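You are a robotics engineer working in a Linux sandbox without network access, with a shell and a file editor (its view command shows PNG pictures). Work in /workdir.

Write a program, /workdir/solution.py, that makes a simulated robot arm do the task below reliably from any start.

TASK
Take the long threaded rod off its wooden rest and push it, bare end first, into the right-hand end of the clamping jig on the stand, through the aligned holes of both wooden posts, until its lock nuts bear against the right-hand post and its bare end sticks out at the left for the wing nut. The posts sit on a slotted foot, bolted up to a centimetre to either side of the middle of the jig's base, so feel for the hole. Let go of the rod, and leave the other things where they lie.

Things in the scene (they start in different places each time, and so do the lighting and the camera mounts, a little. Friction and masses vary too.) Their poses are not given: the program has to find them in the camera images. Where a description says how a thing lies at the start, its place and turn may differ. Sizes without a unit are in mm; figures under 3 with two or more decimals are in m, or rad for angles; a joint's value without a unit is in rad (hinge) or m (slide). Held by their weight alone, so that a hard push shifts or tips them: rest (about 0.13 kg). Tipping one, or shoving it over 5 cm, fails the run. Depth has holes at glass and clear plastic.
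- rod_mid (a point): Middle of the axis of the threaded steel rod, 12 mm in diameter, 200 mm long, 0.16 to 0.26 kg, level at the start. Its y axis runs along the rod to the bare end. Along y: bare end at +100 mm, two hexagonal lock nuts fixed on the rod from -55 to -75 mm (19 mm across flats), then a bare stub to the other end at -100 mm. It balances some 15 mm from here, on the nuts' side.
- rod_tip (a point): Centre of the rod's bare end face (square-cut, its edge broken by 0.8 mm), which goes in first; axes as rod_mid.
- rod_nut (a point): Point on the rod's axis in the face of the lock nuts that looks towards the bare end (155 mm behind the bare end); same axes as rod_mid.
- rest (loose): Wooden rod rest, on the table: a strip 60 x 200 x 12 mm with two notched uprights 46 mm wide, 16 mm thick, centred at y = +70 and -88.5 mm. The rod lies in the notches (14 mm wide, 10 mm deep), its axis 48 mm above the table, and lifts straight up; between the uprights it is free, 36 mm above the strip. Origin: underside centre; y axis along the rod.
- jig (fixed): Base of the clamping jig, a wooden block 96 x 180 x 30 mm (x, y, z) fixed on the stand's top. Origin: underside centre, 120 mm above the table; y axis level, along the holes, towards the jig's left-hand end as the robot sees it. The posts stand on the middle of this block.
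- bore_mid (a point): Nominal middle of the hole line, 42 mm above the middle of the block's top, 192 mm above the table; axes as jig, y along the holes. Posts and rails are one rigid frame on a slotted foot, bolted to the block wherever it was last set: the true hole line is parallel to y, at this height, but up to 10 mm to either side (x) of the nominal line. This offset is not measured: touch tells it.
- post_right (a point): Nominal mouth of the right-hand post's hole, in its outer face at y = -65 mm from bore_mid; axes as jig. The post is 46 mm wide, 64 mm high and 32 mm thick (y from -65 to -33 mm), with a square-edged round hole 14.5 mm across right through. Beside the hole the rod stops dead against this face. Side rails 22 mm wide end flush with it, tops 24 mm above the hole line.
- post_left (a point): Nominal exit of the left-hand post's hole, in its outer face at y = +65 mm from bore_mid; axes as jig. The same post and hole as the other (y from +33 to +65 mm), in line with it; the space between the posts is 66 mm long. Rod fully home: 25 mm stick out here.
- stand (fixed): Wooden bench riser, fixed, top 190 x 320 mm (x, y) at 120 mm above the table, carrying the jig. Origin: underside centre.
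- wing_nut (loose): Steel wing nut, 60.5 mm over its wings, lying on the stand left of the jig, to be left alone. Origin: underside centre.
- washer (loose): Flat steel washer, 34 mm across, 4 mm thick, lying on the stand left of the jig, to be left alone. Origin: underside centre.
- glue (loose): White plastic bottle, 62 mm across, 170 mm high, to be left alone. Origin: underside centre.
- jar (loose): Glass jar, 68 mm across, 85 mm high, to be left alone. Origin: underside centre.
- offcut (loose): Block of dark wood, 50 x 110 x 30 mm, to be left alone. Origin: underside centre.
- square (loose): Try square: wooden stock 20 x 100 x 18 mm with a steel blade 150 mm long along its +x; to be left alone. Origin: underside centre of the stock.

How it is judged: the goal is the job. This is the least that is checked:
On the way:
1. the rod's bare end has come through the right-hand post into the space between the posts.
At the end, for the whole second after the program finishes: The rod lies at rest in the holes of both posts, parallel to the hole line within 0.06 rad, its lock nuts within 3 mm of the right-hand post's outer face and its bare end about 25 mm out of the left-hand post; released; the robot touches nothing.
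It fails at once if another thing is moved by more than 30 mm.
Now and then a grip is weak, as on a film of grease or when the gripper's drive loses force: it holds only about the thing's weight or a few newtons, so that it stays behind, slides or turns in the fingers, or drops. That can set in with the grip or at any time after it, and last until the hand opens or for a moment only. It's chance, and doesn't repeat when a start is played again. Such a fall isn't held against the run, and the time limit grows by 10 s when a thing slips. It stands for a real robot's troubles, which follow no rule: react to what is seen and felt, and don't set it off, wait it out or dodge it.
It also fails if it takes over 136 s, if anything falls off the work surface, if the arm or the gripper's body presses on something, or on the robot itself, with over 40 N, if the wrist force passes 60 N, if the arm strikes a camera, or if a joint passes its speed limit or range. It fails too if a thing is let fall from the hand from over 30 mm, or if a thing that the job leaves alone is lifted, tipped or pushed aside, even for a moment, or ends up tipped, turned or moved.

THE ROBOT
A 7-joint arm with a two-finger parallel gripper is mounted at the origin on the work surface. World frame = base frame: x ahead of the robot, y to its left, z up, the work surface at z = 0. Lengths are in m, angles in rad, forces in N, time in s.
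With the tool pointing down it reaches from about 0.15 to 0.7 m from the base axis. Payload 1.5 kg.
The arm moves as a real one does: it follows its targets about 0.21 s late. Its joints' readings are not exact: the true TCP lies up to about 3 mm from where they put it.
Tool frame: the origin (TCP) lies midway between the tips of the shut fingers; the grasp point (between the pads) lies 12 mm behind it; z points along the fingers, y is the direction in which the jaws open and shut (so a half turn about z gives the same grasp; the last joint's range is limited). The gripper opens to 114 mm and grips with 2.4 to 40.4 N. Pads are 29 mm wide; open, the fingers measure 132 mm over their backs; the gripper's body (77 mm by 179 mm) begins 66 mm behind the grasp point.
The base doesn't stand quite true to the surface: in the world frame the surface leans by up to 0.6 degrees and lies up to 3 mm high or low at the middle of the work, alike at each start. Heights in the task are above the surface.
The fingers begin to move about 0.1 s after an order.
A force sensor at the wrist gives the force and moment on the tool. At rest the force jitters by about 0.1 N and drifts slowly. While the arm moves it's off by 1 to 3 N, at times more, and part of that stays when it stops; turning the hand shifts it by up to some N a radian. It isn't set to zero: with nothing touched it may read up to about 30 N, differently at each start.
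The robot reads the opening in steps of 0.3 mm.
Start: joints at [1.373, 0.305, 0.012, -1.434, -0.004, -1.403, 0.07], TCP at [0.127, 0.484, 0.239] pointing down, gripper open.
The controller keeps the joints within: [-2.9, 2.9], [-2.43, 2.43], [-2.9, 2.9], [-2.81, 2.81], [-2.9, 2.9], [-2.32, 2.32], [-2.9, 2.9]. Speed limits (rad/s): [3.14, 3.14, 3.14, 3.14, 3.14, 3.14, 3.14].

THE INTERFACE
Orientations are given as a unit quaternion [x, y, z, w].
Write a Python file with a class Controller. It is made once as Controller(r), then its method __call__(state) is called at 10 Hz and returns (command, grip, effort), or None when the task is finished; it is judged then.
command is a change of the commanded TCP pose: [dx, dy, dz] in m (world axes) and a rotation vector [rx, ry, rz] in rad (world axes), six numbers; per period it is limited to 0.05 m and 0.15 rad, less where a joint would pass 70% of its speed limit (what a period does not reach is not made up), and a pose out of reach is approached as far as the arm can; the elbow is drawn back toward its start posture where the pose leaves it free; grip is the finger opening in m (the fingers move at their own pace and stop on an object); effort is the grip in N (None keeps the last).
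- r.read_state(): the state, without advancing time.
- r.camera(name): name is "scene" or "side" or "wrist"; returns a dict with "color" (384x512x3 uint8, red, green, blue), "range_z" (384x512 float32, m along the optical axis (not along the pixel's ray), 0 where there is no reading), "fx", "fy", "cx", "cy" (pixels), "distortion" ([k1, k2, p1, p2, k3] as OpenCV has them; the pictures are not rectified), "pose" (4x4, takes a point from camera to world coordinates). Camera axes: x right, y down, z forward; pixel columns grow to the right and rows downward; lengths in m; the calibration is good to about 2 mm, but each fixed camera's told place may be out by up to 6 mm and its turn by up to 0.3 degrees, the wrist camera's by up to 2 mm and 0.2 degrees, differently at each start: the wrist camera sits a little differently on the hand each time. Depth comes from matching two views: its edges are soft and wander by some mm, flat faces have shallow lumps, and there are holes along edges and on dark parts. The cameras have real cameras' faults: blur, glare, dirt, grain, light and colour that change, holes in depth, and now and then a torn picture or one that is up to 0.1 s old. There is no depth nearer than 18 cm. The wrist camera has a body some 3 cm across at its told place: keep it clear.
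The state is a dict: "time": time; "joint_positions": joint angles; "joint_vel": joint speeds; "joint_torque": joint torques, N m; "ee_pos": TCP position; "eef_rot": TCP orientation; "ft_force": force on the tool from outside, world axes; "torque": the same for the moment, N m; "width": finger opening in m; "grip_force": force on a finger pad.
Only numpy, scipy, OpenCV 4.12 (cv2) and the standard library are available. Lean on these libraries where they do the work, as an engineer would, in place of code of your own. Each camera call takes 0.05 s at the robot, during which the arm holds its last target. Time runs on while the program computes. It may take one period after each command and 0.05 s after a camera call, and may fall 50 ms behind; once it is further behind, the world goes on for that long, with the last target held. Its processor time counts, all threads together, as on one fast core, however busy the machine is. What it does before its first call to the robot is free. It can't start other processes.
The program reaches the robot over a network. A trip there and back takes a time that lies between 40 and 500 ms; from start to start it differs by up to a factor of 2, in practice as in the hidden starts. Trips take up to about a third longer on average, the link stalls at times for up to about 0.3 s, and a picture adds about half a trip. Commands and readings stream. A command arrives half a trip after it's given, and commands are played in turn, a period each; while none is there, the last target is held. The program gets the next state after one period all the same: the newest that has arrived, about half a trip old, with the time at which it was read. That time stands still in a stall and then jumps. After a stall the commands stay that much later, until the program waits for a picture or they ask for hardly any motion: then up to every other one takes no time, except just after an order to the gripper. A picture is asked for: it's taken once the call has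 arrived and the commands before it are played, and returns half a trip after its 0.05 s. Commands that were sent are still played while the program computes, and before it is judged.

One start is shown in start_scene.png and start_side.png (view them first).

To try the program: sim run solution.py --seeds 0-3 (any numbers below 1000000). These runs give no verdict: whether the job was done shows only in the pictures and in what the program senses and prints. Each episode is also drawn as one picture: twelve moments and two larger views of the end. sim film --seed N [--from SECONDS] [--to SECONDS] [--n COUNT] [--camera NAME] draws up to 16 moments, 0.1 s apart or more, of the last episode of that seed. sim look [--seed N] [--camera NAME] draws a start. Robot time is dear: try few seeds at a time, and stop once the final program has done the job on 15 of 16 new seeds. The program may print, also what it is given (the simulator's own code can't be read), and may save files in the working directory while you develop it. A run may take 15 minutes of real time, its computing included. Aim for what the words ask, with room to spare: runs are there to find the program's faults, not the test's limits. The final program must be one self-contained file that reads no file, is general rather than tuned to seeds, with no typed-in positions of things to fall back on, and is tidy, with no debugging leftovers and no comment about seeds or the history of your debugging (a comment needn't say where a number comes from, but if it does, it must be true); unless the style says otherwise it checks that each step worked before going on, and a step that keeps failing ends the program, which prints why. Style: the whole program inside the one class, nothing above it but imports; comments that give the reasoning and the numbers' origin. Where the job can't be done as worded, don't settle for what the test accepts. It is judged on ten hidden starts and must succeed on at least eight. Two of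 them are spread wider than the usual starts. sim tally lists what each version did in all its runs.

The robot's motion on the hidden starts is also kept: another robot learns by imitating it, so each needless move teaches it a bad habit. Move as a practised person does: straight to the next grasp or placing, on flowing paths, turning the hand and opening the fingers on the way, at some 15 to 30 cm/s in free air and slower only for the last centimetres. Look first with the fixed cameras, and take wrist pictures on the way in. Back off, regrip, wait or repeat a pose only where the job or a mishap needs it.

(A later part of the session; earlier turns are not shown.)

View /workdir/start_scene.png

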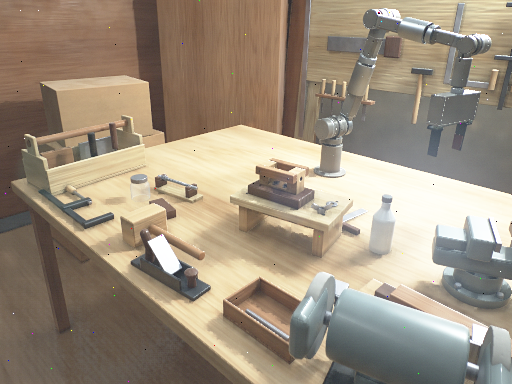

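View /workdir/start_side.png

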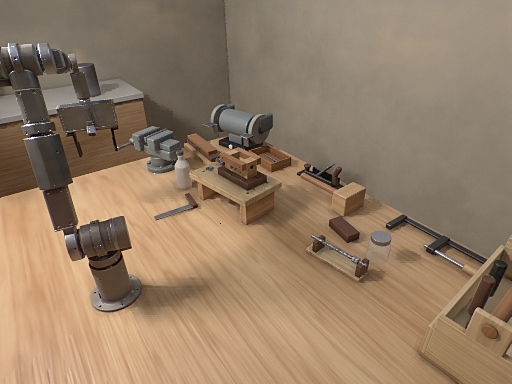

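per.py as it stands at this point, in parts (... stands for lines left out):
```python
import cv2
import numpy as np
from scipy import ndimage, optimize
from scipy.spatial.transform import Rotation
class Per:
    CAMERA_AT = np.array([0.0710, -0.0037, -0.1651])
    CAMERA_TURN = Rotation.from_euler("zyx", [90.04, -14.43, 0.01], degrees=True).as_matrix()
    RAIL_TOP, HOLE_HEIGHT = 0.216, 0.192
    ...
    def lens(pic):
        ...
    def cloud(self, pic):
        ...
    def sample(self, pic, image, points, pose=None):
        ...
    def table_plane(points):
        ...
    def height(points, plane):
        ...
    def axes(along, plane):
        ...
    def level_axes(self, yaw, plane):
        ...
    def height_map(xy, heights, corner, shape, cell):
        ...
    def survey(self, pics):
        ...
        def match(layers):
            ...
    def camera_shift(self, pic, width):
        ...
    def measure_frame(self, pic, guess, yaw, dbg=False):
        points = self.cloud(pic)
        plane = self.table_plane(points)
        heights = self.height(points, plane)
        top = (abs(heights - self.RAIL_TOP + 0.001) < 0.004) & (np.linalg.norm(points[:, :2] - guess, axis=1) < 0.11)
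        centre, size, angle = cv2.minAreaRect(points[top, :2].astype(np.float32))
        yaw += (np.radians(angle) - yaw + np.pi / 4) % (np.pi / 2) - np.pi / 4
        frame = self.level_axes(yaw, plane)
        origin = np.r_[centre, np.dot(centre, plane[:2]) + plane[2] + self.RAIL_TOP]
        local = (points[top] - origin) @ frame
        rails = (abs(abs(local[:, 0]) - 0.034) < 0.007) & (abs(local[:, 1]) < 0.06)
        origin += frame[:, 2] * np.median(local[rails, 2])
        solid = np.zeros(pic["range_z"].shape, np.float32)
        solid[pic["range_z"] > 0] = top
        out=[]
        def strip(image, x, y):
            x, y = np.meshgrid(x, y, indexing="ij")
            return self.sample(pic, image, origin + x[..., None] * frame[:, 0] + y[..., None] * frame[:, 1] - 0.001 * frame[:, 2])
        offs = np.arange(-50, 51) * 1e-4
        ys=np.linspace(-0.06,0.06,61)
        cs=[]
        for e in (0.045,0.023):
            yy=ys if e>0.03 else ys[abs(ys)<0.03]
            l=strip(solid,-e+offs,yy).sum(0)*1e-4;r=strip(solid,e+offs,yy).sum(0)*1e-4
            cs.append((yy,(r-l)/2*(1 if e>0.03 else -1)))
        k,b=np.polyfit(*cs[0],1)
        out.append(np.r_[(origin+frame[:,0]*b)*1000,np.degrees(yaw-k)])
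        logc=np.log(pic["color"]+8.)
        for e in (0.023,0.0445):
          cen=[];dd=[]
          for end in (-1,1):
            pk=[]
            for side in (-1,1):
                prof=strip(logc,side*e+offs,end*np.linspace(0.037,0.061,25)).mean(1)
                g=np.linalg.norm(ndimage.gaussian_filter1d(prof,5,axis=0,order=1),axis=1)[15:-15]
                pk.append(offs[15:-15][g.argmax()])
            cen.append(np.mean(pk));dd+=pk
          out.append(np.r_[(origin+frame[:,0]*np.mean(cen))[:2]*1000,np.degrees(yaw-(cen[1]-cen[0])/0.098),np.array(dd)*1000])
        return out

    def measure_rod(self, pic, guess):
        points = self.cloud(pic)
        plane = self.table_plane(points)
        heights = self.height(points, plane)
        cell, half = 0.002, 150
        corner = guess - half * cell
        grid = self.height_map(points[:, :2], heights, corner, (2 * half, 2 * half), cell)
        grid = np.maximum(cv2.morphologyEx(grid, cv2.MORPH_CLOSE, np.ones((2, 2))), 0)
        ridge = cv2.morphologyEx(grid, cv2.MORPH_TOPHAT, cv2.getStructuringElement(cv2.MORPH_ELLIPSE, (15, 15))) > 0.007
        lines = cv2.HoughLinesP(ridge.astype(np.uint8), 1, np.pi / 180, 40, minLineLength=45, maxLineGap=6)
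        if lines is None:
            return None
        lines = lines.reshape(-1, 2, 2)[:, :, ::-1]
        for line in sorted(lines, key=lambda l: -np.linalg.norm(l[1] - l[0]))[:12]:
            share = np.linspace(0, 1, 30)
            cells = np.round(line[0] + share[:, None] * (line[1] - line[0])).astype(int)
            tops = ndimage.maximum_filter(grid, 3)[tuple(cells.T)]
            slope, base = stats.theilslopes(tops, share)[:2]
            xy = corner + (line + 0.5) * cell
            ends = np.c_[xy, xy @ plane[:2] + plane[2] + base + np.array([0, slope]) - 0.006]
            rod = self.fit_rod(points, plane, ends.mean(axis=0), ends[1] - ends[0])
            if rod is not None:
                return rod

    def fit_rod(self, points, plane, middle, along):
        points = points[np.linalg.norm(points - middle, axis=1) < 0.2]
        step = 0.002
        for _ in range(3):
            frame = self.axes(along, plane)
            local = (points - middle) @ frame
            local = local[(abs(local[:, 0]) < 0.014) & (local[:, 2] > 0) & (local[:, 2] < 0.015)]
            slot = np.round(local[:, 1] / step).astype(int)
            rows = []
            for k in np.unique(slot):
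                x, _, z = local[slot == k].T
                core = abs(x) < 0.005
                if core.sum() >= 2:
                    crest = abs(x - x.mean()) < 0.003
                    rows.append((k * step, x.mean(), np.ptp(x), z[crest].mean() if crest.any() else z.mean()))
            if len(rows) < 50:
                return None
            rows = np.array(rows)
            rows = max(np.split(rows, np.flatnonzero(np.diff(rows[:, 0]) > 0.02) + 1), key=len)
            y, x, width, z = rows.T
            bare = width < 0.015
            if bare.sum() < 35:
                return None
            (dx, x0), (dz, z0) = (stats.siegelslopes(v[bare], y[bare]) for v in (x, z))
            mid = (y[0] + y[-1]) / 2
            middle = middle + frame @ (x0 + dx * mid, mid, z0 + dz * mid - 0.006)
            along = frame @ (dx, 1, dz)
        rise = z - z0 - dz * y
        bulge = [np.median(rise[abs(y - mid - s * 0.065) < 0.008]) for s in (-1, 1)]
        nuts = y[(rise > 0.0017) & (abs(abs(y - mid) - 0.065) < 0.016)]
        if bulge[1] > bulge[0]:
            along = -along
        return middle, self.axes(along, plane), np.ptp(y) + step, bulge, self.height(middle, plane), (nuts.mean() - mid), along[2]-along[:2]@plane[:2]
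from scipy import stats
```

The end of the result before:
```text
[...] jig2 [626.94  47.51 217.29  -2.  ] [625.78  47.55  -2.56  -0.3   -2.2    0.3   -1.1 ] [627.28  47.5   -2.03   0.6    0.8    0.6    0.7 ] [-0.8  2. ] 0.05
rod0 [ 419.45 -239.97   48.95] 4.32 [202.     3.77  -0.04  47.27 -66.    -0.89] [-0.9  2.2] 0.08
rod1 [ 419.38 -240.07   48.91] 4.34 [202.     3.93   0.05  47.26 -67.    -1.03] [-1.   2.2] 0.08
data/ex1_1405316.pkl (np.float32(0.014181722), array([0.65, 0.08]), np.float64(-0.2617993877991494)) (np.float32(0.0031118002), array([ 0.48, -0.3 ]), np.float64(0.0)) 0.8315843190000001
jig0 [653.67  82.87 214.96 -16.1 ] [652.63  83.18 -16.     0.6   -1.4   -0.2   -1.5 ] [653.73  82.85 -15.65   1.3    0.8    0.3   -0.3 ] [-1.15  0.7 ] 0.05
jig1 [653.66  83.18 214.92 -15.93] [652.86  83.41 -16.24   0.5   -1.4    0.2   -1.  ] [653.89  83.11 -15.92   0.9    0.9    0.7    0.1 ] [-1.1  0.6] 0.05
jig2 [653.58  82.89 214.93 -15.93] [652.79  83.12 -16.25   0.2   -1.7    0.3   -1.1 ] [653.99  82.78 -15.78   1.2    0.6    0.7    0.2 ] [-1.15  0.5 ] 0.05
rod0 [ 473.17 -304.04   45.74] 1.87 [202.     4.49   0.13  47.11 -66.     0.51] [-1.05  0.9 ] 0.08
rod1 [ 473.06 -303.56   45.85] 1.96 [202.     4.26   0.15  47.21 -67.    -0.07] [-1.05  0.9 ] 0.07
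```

```bash
cd /workdir; python3 - <<'E'
s=open('per.py').read()
a=s.index("        solid = np.zeros(pic");b=s.index("    def measure_rod")
s=s[:a]+'''        solid = np.zeros(pic["range_z"].shape, np.float32)
        solid[pic["range_z"] > 0] = top
        across = np.linspace(-0.005, 0.005, 51)
        fits = []
        for axis, half, stations in ((0, 0.045, np.linspace(-0.06, 0.06, 61)), (1, 0.065, np.linspace(-0.04, 0.04, 41))):
            cover = [self.sample(pic, solid, origin + (edge + across)[:, None, None] * frame[:, axis]
                                 + stations[None, :, None] * frame[:, 1 - axis]).mean(axis=0) for edge in (-half, half)]
            centres = (cover[1] - cover[0]) * np.ptp(across) / 2
            fits.append(optimize.least_squares(lambda v: v[0] + v[1] * stations - centres, (0, 0), loss="soft_l1", f_scale=0.0004).x)
        origin += frame @ (fits[0][0], fits[1][0], self.HOLE_HEIGHT - self.RAIL_TOP)
        frame = self.level_axes(yaw - fits[0][1], plane)
        return origin - 0.065 * frame[:, 1], frame

'''+s[b:]
s=s.replace("z0 + dz * mid - 0.006)","z0 + dz * mid - 0.0052)")
open('per.py','w').write(s)
E
cat > ex2.py <<'E'
import sys; sys.path.insert(0,'/workdir')
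import numpy as np, pickle
from scipy.spatial.transform import Rotation as Rot
from per import *
np.set_printoptions(precision=4,suppress=True,linewidth=200)
class Controller(Per):
    def __init__(s,r):
        s.r=r; s.g=s.run(); s.log=[]; s.pics=[]; s.grip=0.114; s.tag=''
    def __call__(s,st):
        s.st=st
        try: c=next(s.g)
        except StopIteration:
            pickle.dump((s.log,s.pics),open('/workdir/data/ex2_%d.pkl'%int(s.pics[0][1]['pose'][0,3]*1e6),'wb')); return None
        s.log.append((st,s.q.copy(),s.tag))
        return c,s.grip,40
    def pic(s,n,tag):
        c=s.r.camera(n); s.pics.append((tag,c,s.r.read_state())); return c
    @staticmethod
    def rot(q): return Rot.from_rotvec([q[3],q[4],0])*Rot.from_euler('xz',[np.pi,q[5]])
    def pose(s,p,F):
        up=F[:,2];t=Rot.from_rotvec(np.cross([0,0,1],up));x=t.inv().apply(-F[:,1])
        return np.r_[p-0.012*up,t.as_rotvec()[:2],np.arctan2(x[1],x[0])]
    def step(s,q):
        c=np.r_[q[:3]-s.q[:3],(s.rot(q)*s.rot(s.q).inv()).as_rotvec()];s.q=q.copy();return c
    def move(s,q1,T,c1=(0,0,0),c2=(0,0,0),lin=False):
        q0=s.q.copy();n=int(round(T*10))
        for i in range(1,n+1):
            t=i/n;u=t if lin else t*t*(3-2*t);q=q0+(q1-q0)*u
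            q[:3]+=3*u*(1-u)**2*np.array(c1)+3*u*u*(1-u)*np.array(c2)
            yield s.step(q)
    def wait(s,n):
        for i in range(n): yield np.zeros(6)
    def run(s):
        m=Rot.from_quat(s.st['eef_rot']).as_matrix();s.q=np.r_[0.1265,0.4838,0.2385,0,0,np.arctan2(m[1,0],m[0,0])]
        j,r=s.survey([s.pic(n,n) for n in('scene','side')])
        s.tag='tojig'
        yield from s.move(np.r_[j[1],0.29,0,0,j[2]-np.pi/2],3.0,(0,0,.04))
        c=s.pic('wrist','jig');mouth,F=s.measure_frame(c,j[1],j[2]);sh1=s.camera_shift(c,s.st['width'])
        s.tag='torod'
        yield from s.move(np.r_[r[1],0.15,0,0,r[2]-np.pi/2],2.5,(0,0,.04),(0,0,.05))
        c=s.pic('wrist','rod');m=s.measure_rod(c,r[1]);sh=s.camera_shift(c,s.st['width']);print(sh1,sh)
        mid,G=m[:2]
        mouth=mouth-F[:,0]*sh[0];mid=mid-G[:,0]*sh[0]
        s.grip=0.045;s.tag='down'
        yield from s.move(s.pose(mid-0.028*G[:,1],G),1.2)
        s.grip=0.0;s.tag='close';yield from s.wait(12)
        s.pic('wrist','held0')
        s.pics.append(('geo',mouth,F,mid,G,s.st))
        s.tag='carry'
        def at(d,x=0,z=0): return s.pose(mouth+F@[x,d-0.128,z],F)
        yield from s.move(at(-0.012),2.2,(0,0,.12),(0,-0.03,0.02))
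        s.tag='settle'
        s.pic('wrist','held1');s.pic('side','heldside');s.pic('scene','heldscene')
        yield from s.wait(12)
        s.tag='miss';f0=s.st['ft_force']
        yield from s.move(at(-0.003,0.006),0.8)
        yield from s.wait(8)
        for k in range(1,16):
            yield from s.move(at(-0.003+k*0.0005,0.006),0.1)
            yield from s.wait(2)
            if abs((s.st['ft_force']-f0)@F[:,1])>12: break
        yield from s.wait(12)
        s.tag='back'
        yield from s.move(at(-0.005),0.8)
        yield from s.wait(10)
        s.tag='in'
        for k in range(1,116):
            yield from s.move(at(-0.005+k*0.001),0.1)
            if abs((s.st['ft_force']-f0)@F[:,1])>10: break
        s.tag='end'
        yield from s.wait(10)
        s.pic('wrist','in')
E
cat > lg.py <<'E'
import sys,pickle,numpy as np
from scipy.spatial.transform import Rotation as Rot
np.set_printoptions(precision=2,suppress=True,linewidth=200,floatmode='fixed')
log,pics=pickle.load(open(sys.argv[1],'rb'));D={p[0]:p[1:] for p in pics};mouth,F=D['geo'][:2]
rot=lambda q:Rot.from_rotvec([q[3],q[4],0])*Rot.from_euler('xz',[np.pi,q[5]])
f0=None
for i,(st,q,tag) in enumerate(log):
    if tag in('tojig','torod'):continue
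    if f0 is None or tag=='settle':f0=st['ft_force'];t0=st['torque']
    R=Rot.from_quat(st['eef_rot']);tip=lambda p,R:(p+R.apply([-0.128,0,-0.012])-mouth)@F*1000
    if tag=='in' and i%3: continue
    print('%.2f'%st['time'],tag,tip(q[:3],rot(q)),tip(st['ee_pos'],R),(R*rot(q).inv()).as_rotvec()@F*1000,(st['ft_force']-f0)@F,(st['torque']-t0)@F,'%.1f %.0f'%(st['width']*1e3,st['grip_force']))
E
sim run ex2.py --seeds 0-1; python3 lg.py data/ex2_1386055.pkl
```

```text
seed 0: ran (41.76 s, 0.58 s of it while the program computed)
  peaks (forces smoothed over 0.04 s; joint_speed as a share of its limit): {'wrist_N': 9.65, 'joint_speed': 0.27}
  printed:
    (np.float64(-0.00135), np.float64(0.0013)) (np.float64(-0.00125), np.float64(0.0021))
seed 1: ran (39.91 s, 0.51 s of it while the program computed)
  peaks (forces smoothed over 0.04 s; joint_speed as a share of its limit): {'wrist_N': 8.9, 'joint_speed': 0.21}
  printed:
    (np.float64(0.0007), np.float64(0.0014)) (np.float64(0.00065), np.float64(0.0017000000000000001))
seed 0 drawn, picture: /workdir/pics/film_14_0.png
seed 1 drawn, picture: /workdir/pics/film_14_1.png
2 run
8.12 down [  82.38 -246.12  -32.92] [  60.71 -152.88   24.39] [ -0.32  -0.62 -26.68] [0.00 0.00 0.00] [0.00 0.00 0.00] 114.2 0
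9.11 down [  82.54 -247.93  -39.10] [  81.71 -244.93  -30.33] [-0.20 -0.24  4.36] [ 0.69 -0.11 -0.46] [-0.01 -0.00 -0.00] 114.2 0
9.22 down [  82.77 -250.67  -48.43] [  81.75 -245.11  -30.49] [-0.52 -0.03  2.08] [ 0.79 -0.18 -0.45] [ 0.00 -0.00 -0.01] 114.2 0
9.32 down [  83.07 -254.10  -60.13] [  81.72 -245.29  -30.57] [-0.94  0.20 -0.88] [ 0.84  0.09 -0.42] [-0.00 -0.00 -0.01] 114.2 0
9.43 down [  83.41 -258.00  -73.40] [  81.69 -245.41  -30.62] [-1.38  0.43 -4.16] [ 0.84  0.07 -0.35] [ 0.00 -0.01 -0.01] 114.2 0
9.53 down [  83.77 -262.13  -87.47] [  81.67 -245.51  -30.64] [-1.82  0.61 -7.58] [ 0.91  0.05 -0.53] [ 0.00 -0.01 -0.01] 114.2 0
9.55 down [  84.13 -266.26 -101.53] [  81.69 -245.57  -30.65] [ -2.35   0.70 -10.86] [ 0.83  0.08 -0.46] [ 0.00 -0.00 -0.01] 114.2 0
9.65 down [  84.47 -270.16 -114.81] [  82.19 -245.87  -31.06] [ -3.34  -0.50 -12.85] [ 1.02 -0.23 -0.22] [-0.00  0.00 -0.01] 107.9 0
9.80 down [  84.77 -273.60 -126.51] [  83.88 -246.71  -35.40] [ -4.88  -3.61 -12.70] [0.95 0.15 0.12] [ 0.00 -0.02 -0.01] 91.5 0
9.93 down [  85.01 -276.34 -135.84] [  83.80 -248.37  -45.71] [ -3.45  -1.54 -12.22] [ 0.85  0.49 -0.77] [-0.00 -0.01 -0.01] 77.3 0
10.03 down [  85.16 -278.16 -142.02] [  83.31 -252.64  -56.69] [ -3.52  -0.08 -13.22] [ 0.66  1.06 -1.31] [ 0.00 -0.01 -0.00] 66.1 0
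10.11 down [  85.22 -278.81 -144.26] [  83.25 -256.04  -67.05] [ -2.94   0.46 -12.29] [ 1.29 -0.22 -0.62] [-0.01 -0.01 -0.00] 56.9 0
10.21 close [  85.22 -278.81 -144.26] [  83.20 -260.09  -79.67] [ -2.28   1.08 -10.22] [ 0.14  0.43 -0.57] [-0.01  0.00 -0.02] 47.0 0
10.28 close [  85.22 -278.81 -144.26] [  83.45 -263.03  -89.15] [-1.96  0.75 -8.22] [ 0.60 -0.32 -0.50] [-0.00 -0.00  0.00] 45.4 0
10.39 close [  85.22 -278.81 -144.26] [  83.69 -267.21 -103.25] [-1.41  0.79 -5.04] [ 1.03  0.28 -0.83] [-0.00 -0.01 -0.01] 45.1 0
10.48 close [  85.22 -278.81 -144.26] [  83.95 -270.51 -114.44] [-0.94  0.55 -2.79] [ 1.52 -0.02 -0.67] [ 0.00 -0.01 -0.01] 45.1 0
10.55 close [  85.22 -278.81 -144.26] [  84.08 -272.80 -120.99] [-1.01  0.20 -1.63] [ 1.38 -0.03 -0.15] [-0.02 -0.01 -0.01] 45.1 0
10.70 close [  85.22 -278.81 -144.26] [  84.17 -277.15 -133.56] [-0.58 -0.08  0.23] [ 1.72 -0.19 -0.02] [-0.01 -0.01 -0.01] 45.1 0
10.82 close [  85.22 -278.81 -144.26] [  83.88 -280.06 -140.29] [-0.99  0.30  0.50] [ 0.83 -1.01 -0.83] [-0.06  0.01 -0.01] 44.4 0
10.91 close [  85.22 -278.81 -144.26] [  84.19 -279.91 -142.29] [-0.29 -0.18  2.38] [ 1.51 -0.08 -0.67] [-0.01 -0.01 -0.01] 38.2 0
11.01 close [  85.22 -278.81 -144.26] [  84.48 -279.38 -143.31] [-0.16 -0.59  4.98] [ 1.13  0.06 -0.62] [-0.02 -0.02  0.00] 27.3 0
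11.12 close [  85.22 -278.81 -144.26] [  84.69 -278.93 -143.87] [-0.12 -0.46  5.75] [ 0.87 -0.20 -0.63] [-0.01 -0.01 -0.01] 15.1 0
11.22 close [  85.22 -278.81 -144.26] [  84.23 -278.79 -143.87] [0.50 2.05 4.15] [0.77 0.22 1.07] [-0.01 -0.01 -0.02] 11.2 40
11.31 close [  85.22 -278.81 -144.26] [  84.23 -278.78 -143.91] [0.50 2.70 4.17] [0.86 0.06 3.04] [-0.01 -0.00 -0.02] 11.2 40
11.41 carry [  84.71 -277.19 -141.25] [  84.22 -278.78 -143.99] [0.40 3.28 5.27] [0.39 0.33 5.78] [ 0.08  0.13 -0.01] 11.2 40
12.31 carry [  83.25 -272.57 -132.86] [  84.23 -278.79 -144.07] [-0.03  4.67  8.23] [-0.46  0.81  8.91] [ 0.13  0.27 -0.01] 11.2 40
12.38 carry [  80.94 -265.34 -120.34] [  84.24 -278.80 -144.07] [-0.04  4.65 13.10] [-0.40  0.97  8.88] [ 0.14  0.26 -0.01] 11.2 40
12.48 carry [  77.91 -255.91 -105.12] [  84.24 -278.79 -144.08] [-0.04  4.67 19.58] [-0.34  0.83  8.93] [ 0.13  0.26 -0.02] 11.2 40
12.55 carry [  74.25 -244.70  -88.68] [  84.24 -278.80 -144.07] [-0.03  4.66 27.43] [-0.36  0.79  8.92] [ 0.13  0.27 -0.02] 11.2 40
12.70 carry [  70.06 -232.05  -72.36] [  84.24 -278.79 -144.08] [-0.03  4.69 36.56] [-0.31  0.88  8.80] [ 0.13  0.27 -0.01] 11.2 40
12.78 carry [  65.45 -218.27  -57.26] [  84.24 -278.80 -144.10] [-0.31  4.39 46.58] [-0.11  0.43  7.35] [ 0.06  0.19 -0.02] 11.2 40
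12.88 carry [  60.50 -203.61  -44.16] [  84.22 -278.81 -144.02] [-0.45  1.57 57.44] [ 0.86 -0.12  1.72] [-0.06  0.01 -0.01] 11.2 40
12.98 carry [  55.29 -188.23  -33.50] [  81.63 -274.89 -141.13] [ 4.30  7.70 59.38] [ 0.87 -0.31 -3.97] [-0.01 -0.03 -0.02] 11.2 40
13.10 carry [  49.88 -172.27  -25.37] [  79.95 -267.91 -128.41] [ 2.91  6.37 68.42] [ 1.10  0.37 -3.89] [-0.09 -0.01  0.00] 11.2 40
13.20 carry [  44.34 -155.82  -19.59] [  78.33 -259.08 -112.74] [ 1.83  2.90 77.69] [ 0.62 -0.15 -2.64] [-0.06 -0.00 -0.00] 11.2 40
13.30 carry [  38.73 -138.99  -15.75] [  76.01 -247.81  -96.20] [ 1.76 -0.12 84.93] [ 1.99  0.04 -3.59] [-0.04 -0.03 -0.01] 11.2 40
13.41 carry [  33.13 -121.90  -13.32] [  72.02 -234.87  -78.74] [ 1.01 -0.96 88.37] [ 1.58  0.16 -3.19] [-0.06 -0.01 -0.00] 11.2 40
13.51 carry [  27.62 -104.72  -11.74] [  67.73 -221.67  -63.54] [ 0.68 -1.43 90.47] [ 0.60  0.49 -3.14] [-0.05 -0.02  0.00] 11.2 40
13.57 carry [ 22.28 -87.71 -10.49] [  64.62 -212.26  -54.26] [ 0.52 -1.67 94.60] [ 0.89 -0.18 -3.31] [-0.05 -0.01 -0.01] 11.2 40
13.68 carry [ 17.22 -71.20  -9.17] [  59.33 -197.72  -42.31] [ 1.22  0.85 97.41] [ 0.97  0.09 -2.00] [-0.04  0.01 -0.01] 11.2 40
13.79 carry [ 12.55 -55.63  -7.58] [  54.33 -182.15  -33.30] [ 1.84  1.04 98.90] [ 0.35 -0.99 -2.54] [-0.01 -0.01 -0.00] 11.2 40
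13.89 carry [  8.41 -41.53  -5.70] [  50.76 -171.00  -26.53] [-1.28 -3.77 91.39] [ 1.18 -0.77 -3.02] [-0.06 -0.07 -0.01] 11.2 40
14.01 carry [  4.94 -29.49  -3.68] [  43.19 -155.07  -20.01] [-1.64  0.06 79.18] [-0.04 -1.02 -1.95] [-0.08  0.03 -0.01] 11.2 40
14.11 carry [  2.29 -20.14  -1.83] [  38.00 -137.50  -16.00] [-0.27 -0.43 72.88] [ 0.65  0.06 -2.18] [-0.02  0.00 -0.01] 11.2 40
14.20 carry [  0.59 -14.12  -0.50] [  33.07 -121.47  -13.49] [-0.31 -0.75 66.32] [ 0.34  0.11 -2.81] [-0.02  0.01 -0.01] 11.2 40
14.31 carry [  0.00 -12.00  -0.00] [  27.12 -102.39  -11.37] [-0.26 -0.72 56.54] [ 0.08  0.30 -2.51] [-0.02  0.02  0.00] 11.2 40
14.39 settle [  0.00 -12.00  -0.00] [ 22.67 -87.64 -10.02] [-0.11 -0.76 49.03] [0.00 0.00 0.00] [0.00 0.00 0.00] 11.2 40
16.79 settle [  0.00 -12.00  -0.00] [ -0.62 -12.09   0.01] [-0.09  0.01  5.01] [0.00 0.00 0.00] [0.00 0.00 0.00] 11.2 40
16.88 settle [  0.00 -12.00  -0.00] [ -0.63 -12.08   0.01] [-0.08  0.02  5.01] [0.00 0.00 0.00] [0.00 0.00 0.00] 11.2 40
16.93 settle [  0.00 -12.00  -0.00] [ -0.63 -12.08   0.00] [-0.08  0.02  5.04] [0.00 0.00 0.00] [0.00 0.00 0.00] 11.2 40
17.03 settle [  0.00 -12.00  -0.00] [ -0.63 -12.09   0.01] [-0.09  0.02  4.99] [0.00 0.00 0.00] [0.00 0.00 0.00] 11.2 40
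17.18 settle [  0.00 -12.00  -0.00] [ -0.63 -12.09   0.01] [-0.10  0.01  5.00] [0.00 0.00 0.00] [0.00 0.00 0.00] 11.2 40
17.29 settle [  0.00 -12.00  -0.00] [ -0.63 -12.08   0.01] [-0.07  0.02  4.99] [0.00 0.00 0.00] [0.00 0.00 0.00] 11.2 40
17.34 settle [  0.00 -12.00  -0.00] [ -0.64 -12.08   0.01] [-0.08  0.03  5.02] [0.00 0.00 0.00] [0.00 0.00 0.00] 11.2 40
17.43 settle [  0.00 -12.00  -0.00] [ -0.63 -12.07   0.01] [-0.09  0.00  5.04] [0.00 0.00 0.00] [0.00 0.00 0.00] 11.2 40
17.58 settle [  0.00 -12.00  -0.00] [ -0.68 -11.87   0.01] [-0.13  0.02  5.48] [0.00 0.00 0.00] [0.00 0.00 0.00] 11.2 40
17.68 settle [  0.00 -12.00  -0.00] [ -0.69 -11.74   0.02] [-0.08 -0.01  5.72] [0.00 0.00 0.00] [0.00 0.00 0.00] 11.2 40
17.74 settle [  0.00 -12.00  -0.00] [ -0.71 -11.71   0.01] [-0.09  0.02  5.80] [0.00 0.00 0.00] [0.00 0.00 0.00] 11.2 40
17.83 miss [  0.26 -11.61  -0.00] [ -0.70 -11.63   0.01] [-0.07 -0.01  5.92] [ 0.03  0.17 -0.10] [ 0.00  0.01 -0.00] 11.2 40
17.97 miss [  0.94 -10.59  -0.00] [ -0.73 -11.55   0.01] [-0.05  0.01  6.08] [0.08 0.03 0.02] [-0.01  0.01  0.01] 11.2 40
18.07 miss [ 1.90 -9.15 -0.00] [ -0.73 -11.42   0.05] [0.33 0.01 5.89] [0.12 0.42 0.16] [0.01 0.00 0.00] 11.2 40
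18.18 miss [ 3.00 -7.50 -0.00] [ -0.74 -11.84   0.04] [-0.08  0.01  5.42] [ 0.21  0.01 -0.09] [-0.00  0.00  0.01] 11.2 40
18.28 miss [ 4.10 -5.85 -0.00] [ -0.75 -11.90   0.05] [0.06 0.03 5.16] [ 0.29  0.17 -0.09] [-0.00 -0.00  0.00] 11.2 40
18.38 miss [ 5.06 -4.41 -0.00] [ -0.76 -11.99   0.05] [0.00 0.02 5.06] [0.12 0.20 0.12] [0.00 0.00 0.00] 11.2 40
18.43 miss [ 5.74 -3.39 -0.00] [ -0.76 -12.01   0.06] [ 0.00 -0.01  5.04] [0.10 0.08 0.06] [-0.01  0.01 -0.00] 11.2 40
18.53 miss [ 6.00 -3.00 -0.00] [ -0.79 -12.01   0.05] [-0.05  0.03  5.06] [0.19 0.07 0.12] [-0.00  0.01 -0.00] 11.2 40
18.69 miss [ 6.00 -3.00 -0.00] [ -0.88 -11.48   0.05] [-0.06  0.01  5.96] [ 0.08  0.12 -0.02] [ 0.00  0.01 -0.00] 11.2 40
18.79 miss [ 6.00 -3.00 -0.00] [ -0.70 -10.73   0.04] [-0.06  0.02  4.89] [0.27 0.13 0.19] [-0.00 -0.00  0.00] 11.2 40
18.89 miss [ 6.00 -3.00 -0.00] [-0.00 -9.74  0.63] [-0.07 -0.53  3.78] [0.14 0.19 0.29] [-0.01  0.03  0.00] 11.2 40
18.95 miss [ 6.00 -3.00 -0.00] [ 1.13 -9.06  0.88] [-0.09 -1.71  3.12] [ 0.30  0.25 -0.05] [-0.01 -0.01  0.00] 11.2 40
19.03 miss [ 6.00 -3.00 -0.00] [ 2.23 -7.62  0.85] [ 0.28 -1.38  3.12] [-0.05  0.02  0.10] [-0.01  0.01  0.00] 11.2 40
19.18 miss [ 6.00 -3.00 -0.00] [ 3.92 -4.98  0.41] [ 0.36 -0.72  4.43] [-0.18  0.10  0.34] [ 0.00 -0.00  0.00] 11.2 40
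19.27 miss [ 6.00 -3.00 -0.00] [ 4.58 -4.02  0.20] [ 0.22 -0.31  4.76] [-0.10  0.20  0.05] [ 0.01  0.01 -0.00] 11.2 40
19.38 miss [ 6.00 -3.00 -0.00] [ 5.04 -3.43  0.07] [ 0.12 -0.08  4.93] [-0.04  0.19  0.01] [0.00 0.00 0.01] 11.2 40
19.48 miss [ 6.00 -2.50 -0.00] [ 5.21 -3.23  0.00] [0.04 0.07 4.92] [-0.00  0.18 -0.15] [-0.01 -0.00  0.01] 11.2 40
19.56 miss [ 6.00 -2.50 -0.00] [ 5.29 -3.16 -0.00] [0.02 0.07 4.94] [0.21 0.14 0.14] [0.00 0.00 0.00] 11.2 40
19.69 miss [ 6.00 -2.50 -0.00] [ 5.33 -3.01 -0.01] [0.01 0.05 5.19] [0.19 0.16 0.09] [0.00 0.00 0.00] 11.2 40
19.77 miss [ 6.00 -2.00 -0.00] [ 5.34 -2.97 -0.01] [0.01 0.07 5.29] [0.20 0.21 0.15] [-0.01  0.01  0.01] 11.2 40
19.87 miss [ 6.00 -2.00 -0.00] [ 5.34 -2.88  0.00] [0.03 0.05 5.45] [ 0.12 -0.02  0.14] [0.00 0.00 0.00] 11.2 40
19.99 miss [ 6.00 -2.00 -0.00] [ 5.36 -2.79  0.02] [ 0.00 -0.03  5.65] [0.26 0.24 0.16] [0.00 0.00 0.00] 11.2 40
20.08 miss [ 6.00 -1.50 -0.00] [ 5.34 -2.71 -0.01] [-0.00  0.03  5.82] [0.03 0.20 0.09] [ 0.00  0.01 -0.00] 11.2 40
20.16 miss [ 6.00 -1.50 -0.00] [ 5.31 -2.57 -0.01] [0.01 0.02 6.08] [0.23 0.14 0.15] [0.00 0.00 0.00] 11.2 40
20.26 miss [ 6.00 -1.50 -0.00] [ 5.30 -2.33 -0.00] [0.02 0.03 6.25] [0.20 0.27 0.17] [0.01 0.00 0.01] 11.2 40
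20.33 miss [ 6.00 -1.00 -0.00] [ 5.29 -2.21 -0.00] [0.02 0.03 6.34] [0.16 0.19 0.14] [0.01 0.00 0.01] 11.2 40
20.48 miss [ 6.00 -1.00 -0.00] [ 5.31 -2.13 -0.02] [-0.14  0.04  6.00] [0.16 0.11 0.08] [0.00 0.00 0.00] 11.2 40
20.59 miss [ 6.00 -1.00 -0.00] [ 5.34 -2.12 -0.01] [-0.28  0.01  5.64] [0.43 0.12 0.07] [0.00 0.00 0.00] 11.2 40
20.69 miss [ 6.00 -0.50 -0.00] [ 5.35 -2.13 -0.02] [-0.40  0.01  5.43] [0.36 0.13 0.21] [-0.00 -0.00  0.00] 11.2 40
20.76 miss [ 6.00 -0.50 -0.00] [ 5.36 -2.03 -0.01] [-0.33  0.02  5.26] [ 0.28  0.07 -0.06] [-0.00 -0.00  0.00] 11.2 40
20.89 miss [ 6.00 -0.50 -0.00] [ 5.34 -1.67  0.00] [-0.06  0.06  5.23] [ 0.20 -0.01  0.09] [ 0.00  0.01 -0.00] 11.2 40
20.99 miss [ 6.00  0.00 -0.00] [ 5.36 -1.64  0.01] [-0.13  0.04  5.09] [0.15 0.11 0.08] [-0.01  0.01  0.01] 11.2 40
21.09 miss [ 6.00  0.00 -0.00] [ 5.39 -1.43  0.02] [-0.09  0.00  5.01] [0.34 0.11 0.10] [ 0.01 -0.00  0.00] 11.2 40
21.10 miss [ 6.00  0.00 -0.00] [ 5.38 -1.41  0.02] [-0.08  0.02  4.99] [0.17 0.20 0.23] [-0.00  0.00  0.01] 11.2 40
21.19 miss [ 6.00  0.50 -0.00] [ 5.37 -1.19  0.01] [-0.02  0.04  5.09] [0.28 0.12 0.22] [0.00 0.01 0.01] 11.2 40
21.38 miss [ 6.00  0.50 -0.00] [ 5.37 -0.86  0.02] [0.02 0.04 5.19] [0.05 0.13 0.34] [0.00 0.00 0.00] 11.2 40
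21.46 miss [ 6.00  0.50 -0.00] [ 5.37 -0.66  0.03] [0.08 0.05 5.22] [0.10 0.38 0.01] [0.01 0.00 0.00] 11.2 40
21.57 miss [ 6.00  1.00 -0.00] [ 5.39 -0.72  0.03] [-0.11  0.02  4.89] [0.19 0.27 0.07] [0.00 0.00 0.01] 11.2 40
21.68 miss [ 6.00  1.00 -0.00] [ 5.40 -0.52  0.03] [-0.08  0.03  4.80] [ 0.19  0.37 -0.07] [0.00 0.01 0.01] 11.2 40
21.79 miss [ 6.00  1.00 -0.00] [ 5.39 -0.28  0.02] [-0.09  0.03  4.93] [0.19 0.40 0.08] [0.01 0.00 0.01] 11.2 40
21.89 miss [ 6.00  1.50 -0.00] [ 5.39 -0.16  0.01] [-0.11  0.04  4.99] [ 0.10  0.22 -0.04] [0.00 0.00 0.00] 11.2 40
21.98 miss [ 6.00  1.50 -0.00] [5.39 0.04 0.01] [-0.09  0.06  5.00] [0.12 0.24 0.24] [0.01 0.01 0.00] 11.2 40
22.04 miss [ 6.00  1.50 -0.00] [5.38 0.21 0.01] [-0.07  0.07  5.05] [0.11 0.25 0.14] [0.00 0.00 0.01] 11.2 40
22.13 miss [ 6.00  2.00 -0.00] [5.39 0.33 0.03] [-0.07  0.01  5.09] [0.15 0.20 0.15] [-0.00  0.01  0.00] 11.2 40
22.15 miss [ 6.00  2.00 -0.00] [5.39 0.38 0.03] [-0.01  0.04  5.08] [ 0.02  0.26 -0.01] [-0.00  0.00 -0.00] 11.2 40
22.31 miss [ 6.00  2.00 -0.00] [5.39 0.53 0.01] [-0.17  0.08  4.97] [0.12 0.07 0.04] [-0.02  0.02 -0.00] 11.2 40
22.47 miss [ 6.00  2.50 -0.00] [5.39 0.52 0.00] [-0.22  0.10  4.82] [ 0.03  0.05 -0.02] [-0.02  0.01  0.00] 11.2 40
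22.57 miss [ 6.00  2.50 -0.00] [5.40 0.53 0.01] [-0.25  0.05  4.82] [ 0.18 -0.03  0.14] [-0.04  0.01  0.01] 11.2 40
22.63 miss [ 6.00  2.50 -0.00] [5.39 0.53 0.02] [-0.21  0.04  4.88] [ 0.14 -0.01  0.01] [-0.04  0.01  0.01] 11.2 40
22.77 miss [ 6.00  3.00 -0.00] [5.38 0.54 0.04] [-0.03  0.09  4.82] [ 0.15 -0.03 -0.06] [-0.03  0.01  0.01] 11.2 40
22.87 miss [ 6.00  3.00 -0.00] [5.39 0.53 0.03] [0.02 0.09 4.80] [0.36 0.25 0.09] [-0.03 -0.00  0.01] 11.2 40
22.97 miss [ 6.00  3.00 -0.00] [5.39 0.53 0.03] [-0.13  0.06  4.84] [ 0.05 -0.20  0.01] [-0.04 -0.00  0.00] 11.2 40
23.09 miss [ 6.00  3.50 -0.00] [ 5.38  0.54 -0.06] [-1.11  0.15  4.56] [ 0.12 -0.80  0.17] [-0.17  0.01  0.01] 11.2 40
23.19 miss [ 6.00  3.50 -0.00] [ 5.39  0.57 -0.12] [-1.84  0.13  4.47] [ 0.03 -1.39  0.30] [-0.27  0.02  0.01] 11.2 40
23.25 miss [ 6.00  3.50 -0.00] [ 5.39  0.57 -0.15] [-2.34  0.07  4.62] [ 0.09 -1.39  0.31] [-0.27  0.01  0.00] 11.2 40
23.32 miss [ 6.00  4.00 -0.00] [ 5.39  0.56 -0.21] [-3.06  0.02  4.85] [ 0.09 -1.35  0.37] [-0.27  0.01  0.01] 11.2 40
23.48 miss [ 6.00  4.00 -0.00] [ 5.39  0.58 -0.37] [-4.81 -0.09  5.46] [ 0.17 -1.61  0.45] [-0.27  0.01 -0.00] 11.2 40
23.59 miss [ 6.00  4.00 -0.00] [ 5.39  0.58 -0.22] [-3.43  0.20  3.44] [ 0.23 -1.36  0.36] [-0.26  0.03  0.00] 11.2 40
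23.66 miss [ 6.00  4.50 -0.00] [ 5.38  0.59 -0.22] [-3.44 -0.09  4.10] [ 0.09 -1.74  0.22] [-0.33  0.00  0.01] 11.2 40
23.74 miss [ 6.00  4.50 -0.00] [ 5.39  0.57 -0.15] [-2.83 -0.03  3.16] [ 0.05 -1.50  0.17] [-0.29  0.03  0.01] 11.2 40
23.88 miss [ 6.00  4.50 -0.00] [ 5.45  0.61 -0.21] [-3.46 -0.04  3.03] [ 0.11 -2.42  0.20] [-0.47  0.03  0.01] 11.2 40
23.98 miss [ 6.00  4.50 -0.00] [ 5.45  0.62 -0.27] [-3.95  0.09  3.07] [-0.04 -3.30  0.36] [-0.61  0.03  0.02] 11.2 40
24.06 miss [ 6.00  4.50 -0.00] [ 5.46  0.65 -0.30] [-4.17  0.21  2.88] [-0.10 -3.90  0.19] [-0.73  0.05  0.03] 11.2 40
24.06 miss [ 6.00  4.50 -0.00] [ 5.46  0.65 -0.30] [-4.17  0.21  2.88] [-0.10 -3.90  0.19] [-0.73  0.05  0.03] 11.2 40
24.06 miss [ 6.00  4.50 -0.00] [ 5.46  0.65 -0.30] [-4.17  0.21  2.88] [-0.10 -3.90  0.19] [-0.73  0.05  0.03] 11.2 40
24.39 miss [ 6.00  4.50 -0.00] [ 5.55  0.69 -0.33] [-4.55  0.20  2.49] [-0.22 -5.52  0.39] [-1.05  0.09  0.04] 11.2 40
24.47 miss [ 6.00  4.50 -0.00] [ 5.55  0.70 -0.36] [-4.76  0.24  2.41] [-0.27 -5.78  0.47] [-1.09  0.08  0.05] 11.2 40
24.56 miss [ 6.00  4.50 -0.00] [ 5.55  0.70 -0.38] [-4.91  0.26  2.35] [-0.28 -5.84  0.41] [-1.11  0.09  0.04] 11.2 40
24.69 miss [ 6.00  4.50 -0.00] [ 5.56  0.71 -0.38] [-5.02  0.24  2.37] [-0.27 -5.93  0.47] [-1.11  0.08  0.04] 11.2 40
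24.79 miss [ 6.00  4.50 -0.00] [ 5.54  0.70 -0.39] [-5.06  0.28  2.35] [-0.29 -6.07  0.46] [-1.12  0.09  0.04] 11.2 40
24.88 miss [ 6.00  4.50 -0.00] [ 5.55  0.71 -0.39] [-5.11  0.24  2.41] [-0.20 -5.95  0.58] [-1.13  0.09  0.04] 11.2 40
24.98 miss [ 6.00  4.50 -0.00] [ 5.55  0.68 -0.40] [-5.16  0.24  2.36] [-0.26 -6.02  0.53] [-1.14  0.08  0.04] 11.2 40
25.03 miss [ 6.00  4.50 -0.00] [ 5.55  0.71 -0.39] [-5.17  0.22  2.44] [-0.24 -5.95  0.50] [-1.15  0.09  0.04] 11.2 40
25.13 back [ 5.74  4.09 -0.00] [ 5.55  0.71 -0.40] [-5.23  0.22  2.47] [-0.24 -6.05  0.45] [-1.15  0.08  0.04] 11.2 40
25.24 back [ 5.06  3.02 -0.00] [ 5.55  0.70 -0.40] [-5.25  0.20  2.46] [-0.25 -6.18  0.58] [-1.15  0.08  0.04] 11.2 40
25.38 back [ 4.10  1.49 -0.00] [ 5.56  0.71 -0.40] [-5.31  0.18  2.51] [-0.21 -6.19  0.52] [-1.17  0.08  0.04] 11.2 40
25.49 back [ 3.00 -0.25 -0.00] [ 5.55  0.71 -0.41] [-5.35  0.17  2.54] [-0.15 -6.08  0.44] [-1.17  0.08  0.04] 11.2 40
25.59 back [ 1.90 -1.99 -0.00] [ 5.54  0.72 -0.41] [-5.38  0.21  2.57] [-0.18 -6.20  0.63] [-1.19  0.08  0.04] 11.2 40
25.68 back [ 0.94 -3.52 -0.00] [ 5.55  0.69 -0.43] [-5.45  0.19  2.57] [-0.23 -6.26  0.51] [-1.18  0.08  0.04] 11.2 40
25.77 back [ 0.26 -4.59 -0.00] [ 5.56  0.71 -0.42] [-5.42  0.17  2.58] [-0.19 -6.18  0.54] [-1.18  0.08  0.04] 11.2 40
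25.78 back [ 0.00 -5.00 -0.00] [ 5.55  0.71 -0.42] [-5.42  0.19  2.58] [-0.14 -6.14  0.53] [-1.18  0.08  0.03] 11.2 40
25.93 back [ 0.00 -5.00 -0.00] [ 5.56  0.73 -0.42] [-5.41  0.02  2.89] [-0.29 -6.35  0.61] [-1.19  0.08  0.03] 11.2 40
26.08 back [ 0.00 -5.00 -0.00] [ 5.52  0.72 -0.39] [-5.14 -1.04  5.78] [-0.25 -6.31  0.74] [-1.19  0.06  0.04] 11.2 40
26.18 back [ 0.00 -5.00 -0.00] [ 5.40  0.68 -0.59] [-3.49 -1.06  5.29] [ 0.01 -5.60  0.61] [-1.03  0.03  0.01] 11.2 40
26.27 back [ 0.00 -5.00 -0.00] [ 5.40  0.67 -0.82] [-2.64 -0.60  3.10] [-0.13 -5.34  0.93] [-0.94  0.03  0.00] 11.2 40
26.38 back [ 0.00 -5.00 -0.00] [ 5.40  0.67 -0.98] [-1.06 -0.21 -0.59] [ 0.05 -4.95  1.04] [-0.79  0.03  0.00] 11.2 40
26.48 back [ 0.00 -5.00 -0.00] [ 5.05  0.62 -0.76] [ 1.81 -3.66  1.08] [ 0.38 -3.09  0.79] [-0.58 -0.03 -0.04] 11.2 40
26.58 back [ 0.00 -5.00 -0.00] [ 3.47  0.59 -0.36] [ 4.40 -4.31  4.29] [ 0.25 -1.45  0.20] [-0.29 -0.03 -0.03] 11.2 40
26.68 back [ 0.00 -5.00 -0.00] [ 1.60  0.59 -0.01] [ 6.64 -2.54  6.15] [ 0.23 -0.96 -0.00] [-0.29 -0.04 -0.04] 11.2 40
26.79 back [ 0.00 -5.00 -0.00] [0.31 1.14 0.50] [ 9.06 -1.54  9.01] [-0.06 -1.19  0.09] [-0.19 -0.02  0.01] 11.2 40
26.89 back [ 0.00 -5.00 -0.00] [-1.58  2.15  0.54] [ 7.88  0.88 15.40] [ 0.12  0.62 -0.04] [0.01 0.01 0.01] 11.2 40
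26.92 in [ 0.00 -4.00 -0.00] [-1.92  2.39  0.61] [ 7.97  1.51 16.03] [ 0.18  1.00 -0.00] [0.05 0.00 0.00] 11.2 40
27.26 in [ 0.00 -1.00 -0.00] [-0.82 -5.84  0.17] [1.29 1.13 3.46] [ 0.34  0.38 -0.12] [0.00 0.00 0.00] 11.2 40
27.52 in [ 0.00  2.00 -0.00] [-0.50 -6.10  0.10] [0.46 0.34 2.82] [0.25 0.49 0.20] [ 0.00 -0.00  0.01] 11.2 40
27.89 in [ 0.00  5.00 -0.00] [-0.47 -4.13  0.03] [-0.26  0.31  1.74] [0.21 0.16 0.11] [0.01 0.01 0.01] 11.2 40
28.14 in [ 0.00  8.00 -0.00] [-0.59 -0.67  0.04] [-0.28  0.02  3.81] [ 0.34  0.46 -0.18] [ 0.01  0.00 -0.00] 11.2 40
28.42 in [ 0.00 11.00 -0.00] [-0.84  3.42  0.02] [-0.06  0.04  6.61] [-0.17  0.12  0.43] [ 0.01 -0.00 -0.00] 11.2 40
28.79 in [ 0.00 14.00 -0.00] [-0.76  6.80  0.01] [-0.07  0.09  5.89] [0.16 0.15 0.17] [ 0.00 -0.00  0.00] 11.2 40
29.04 in [ 0.00 17.00 -0.00] [-0.61  7.80 -0.01] [-0.22 -0.01  4.92] [0.16 0.12 0.12] [-0.02 -0.00 -0.00] 11.2 40
29.37 in [ 0.00 20.00 -0.00] [-0.60 10.62  0.02] [-0.04 -0.01  4.96] [0.19 0.00 0.27] [0.00 0.01 0.01] 11.2 40
29.67 in [ 0.00 23.00 -0.00] [-0.65 13.64  0.02] [-0.02  0.07  5.04] [ 0.17  0.16 -0.22] [-0.01 -0.00  0.01] 11.2 40
29.98 in [ 0.00 26.00 -0.00] [-0.64 16.72  0.02] [-0.03  0.05  5.01] [0.22 0.53 0.02] [-0.00  0.00  0.00] 11.2 40
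30.15 in [ 0.00 29.00 -0.00] [-0.61 18.49  0.01] [-0.00 -0.04  5.07] [-0.01  0.02  0.30] [ 0.01  0.01 -0.00] 11.2 40
30.54 in [ 0.00 32.00 -0.00] [-0.61 22.39  0.02] [-0.02 -0.03  5.01] [0.25 0.05 0.25] [ 0.01  0.00 -0.00] 11.2 40
30.82 in [ 0.00 35.00 -0.00] [-0.63 25.22  0.00] [-0.03 -0.04  5.02] [0.23 0.15 0.22] [-0.00 -0.01  0.00] 11.2 40
31.18 in [ 0.00 38.00 -0.00] [-0.67 28.80 -0.03] [-0.01  0.01  5.00] [0.17 0.15 0.17] [0.00 0.00 0.00] 11.2 40
31.46 in [ 0.00 41.00 -0.00] [-0.72 31.56 -0.03] [-0.01 -0.00  5.04] [-0.03  0.23  0.29] [-0.00  0.00 -0.00] 11.2 40
31.77 in [ 0.00 44.00 -0.00] [-0.81 34.70 -0.07] [-0.03  0.07  5.01] [0.28 0.22 0.20] [0.01 0.01 0.02] 11.2 40
32.08 in [ 0.00 47.00 -0.00] [-1.08 37.77 -0.09] [-0.08  0.63  5.04] [0.20 0.26 0.15] [ 0.00 -0.00  0.01] 11.2 40
32.38 in [ 0.00 50.00 -0.00] [-1.24 40.73 -0.10] [-0.10  0.78  5.02] [0.21 0.14 0.08] [0.01 0.00 0.00] 11.2 40
32.64 in [ 0.00 53.00 -0.00] [-1.36 43.30 -0.12] [-0.11  0.80  5.02] [ 0.20 -0.11  0.39] [ 0.00 -0.00  0.00] 11.2 40
32.99 in [ 0.00 56.00 -0.00] [-1.06 46.85  0.53] [ 0.01 -0.04  5.02] [0.15 0.01 0.10] [ 0.00  0.01 -0.01] 11.2 40
33.29 in [ 0.00 59.00 -0.00] [-0.76 49.87  0.86] [ 0.15 -1.25  5.01] [0.29 0.48 0.20] [0.00 0.00 0.01] 11.2 40
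33.58 in [ 0.00 62.00 -0.00] [-0.67 52.83  0.21] [ 0.10 -0.26  4.98] [0.14 0.13 0.14] [0.01 0.01 0.00] 11.2 40
33.87 in [ 0.00 65.00 -0.00] [-0.58 55.64  0.03] [-0.02 -0.17  5.03] [0.25 0.11 0.30] [0.01 0.01 0.00] 11.2 40
34.16 in [ 0.00 68.00 -0.00] [-0.53 58.59  0.02] [ 0.11 -0.30  4.98] [ 0.13 -0.01  0.35] [-0.00  0.01  0.00] 11.2 40
34.39 in [ 0.00 71.00 -0.00] [-0.46 60.91  0.03] [ 0.02 -0.52  5.04] [ 0.05 -0.05  0.07] [ 0.00 -0.01  0.00] 11.2 40
34.73 in [ 0.00 74.00 -0.00] [-0.59 64.25  0.03] [ 0.07 -0.12  4.99] [0.27 0.23 0.32] [ 0.00 -0.01  0.01] 11.2 40
35.09 in [ 0.00 77.00 -0.00] [-0.63 67.91  0.03] [-0.01 -0.01  5.06] [ 0.54 -0.03  0.05] [-0.00 -0.01  0.01] 11.2 40
35.35 in [ 0.00 80.00 -0.00] [-0.63 70.50  0.03] [0.06 0.00 4.99] [0.24 0.07 0.51] [-0.00 -0.00  0.01] 11.2 40
35.59 in [ 0.00 83.00 -0.00] [-0.62 72.88  0.01] [-0.05 -0.00  5.03] [ 0.26 -0.13  0.15] [-0.01 -0.01  0.01] 11.2 40
35.98 in [ 0.00 86.00 -0.00] [-0.64 76.73  0.02] [0.01 0.02 5.01] [ 0.25 -0.03  0.22] [ 0.00 -0.00 -0.00] 11.2 40
36.28 in [ 0.00 89.00 -0.00] [-0.62 79.80  0.02] [-0.02  0.00  5.01] [0.13 0.05 0.03] [0.01 0.00 0.01] 11.2 40
36.49 in [ 0.00 92.00 -0.00] [-0.63 81.92  0.03] [ 0.05 -0.00  5.00] [0.09 0.01 0.06] [0.00 0.01 0.01] 11.2 40
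36.87 in [ 0.00 95.00 -0.00] [-0.63 85.65  0.01] [-0.01  0.02  5.02] [ 0.03 -0.01  0.20] [ 0.01 -0.00  0.00] 11.2 40
37.17 in [ 0.00 98.00 -0.00] [-0.62 88.62  0.02] [-0.10 -0.04  5.05] [0.15 0.06 0.15] [ 0.00 -0.00  0.01] 11.2 40
37.47 in [  0.00 101.00  -0.00] [-0.62 91.65  0.02] [ 0.01 -0.01  5.01] [ 0.15  0.18 -0.03] [0.00 0.01 0.01] 11.2 40
37.78 in [  0.00 104.00  -0.00] [-0.63 94.79  0.01] [-0.07  0.01  5.02] [0.18 0.03 0.22] [0.00 0.00 0.01] 11.2 40
38.09 in [  0.00 107.00  -0.00] [-0.63 97.91  0.02] [0.06 0.04 4.97] [0.23 0.14 0.36] [-0.01  0.01  0.00] 11.2 40
38.34 in [  0.00 110.00  -0.00] [ -0.63 100.38   0.02] [-0.05  0.02  5.05] [0.33 0.01 0.35] [-0.01 -0.00  0.01] 11.2 40
38.44 end [  0.00 110.00  -0.00] [ -0.62 101.39   0.03] [0.01 0.00 4.98] [0.42 0.04 0.31] [0.00 0.01 0.01] 11.2 40
38.58 end [  0.00 110.00  -0.00] [ -0.63 102.73   0.02] [0.01 0.03 4.97] [0.20 0.21 0.18] [-0.00 -0.00  0.00] 11.2 40
38.62 end [  0.00 110.00  -0.00] [ -0.63 103.16   0.02] [0.05 0.03 5.00] [0.03 0.11 0.08] [-0.01  0.00  0.00] 11.2 40
38.78 end [  0.00 110.00  -0.00] [ -0.62 104.78   0.02] [-0.08 -0.01  5.03] [0.49 0.12 0.17] [-0.00 -0.01  0.01] 11.2 40
38.89 end [  0.00 110.00  -0.00] [ -0.63 105.90   0.03] [-0.01 -0.02  5.03] [ 0.23 -0.05  0.25] [ 0.00 -0.00 -0.00] 11.2 40
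38.98 end [  0.00 110.00  -0.00] [ -0.63 106.82   0.03] [-0.00  0.00  5.03] [0.36 0.53 0.14] [0.00 0.00 0.01] 11.2 40
39.04 end [  0.00 110.00  -0.00] [ -0.63 107.41   0.02] [0.03 0.00 5.02] [ 0.20  0.35 -0.04] [0.01 0.01 0.01] 11.2 40
39.19 end [  0.00 110.00  -0.00] [ -0.64 108.91   0.02] [0.11 0.04 5.04] [-0.03  0.37 -0.08] [0.00 0.01 0.00] 11.2 40
39.28 end [  0.00 110.00  -0.00] [ -0.70 109.62   0.03] [0.13 0.04 5.40] [0.02 0.13 0.18] [-0.00  0.00  0.00] 11.2 40
39.38 end [  0.00 110.00  -0.00] [ -0.75 110.06   0.00] [0.08 0.06 5.79] [0.22 0.23 0.15] [ 0.01  0.01 -0.00] 11.2 40
```

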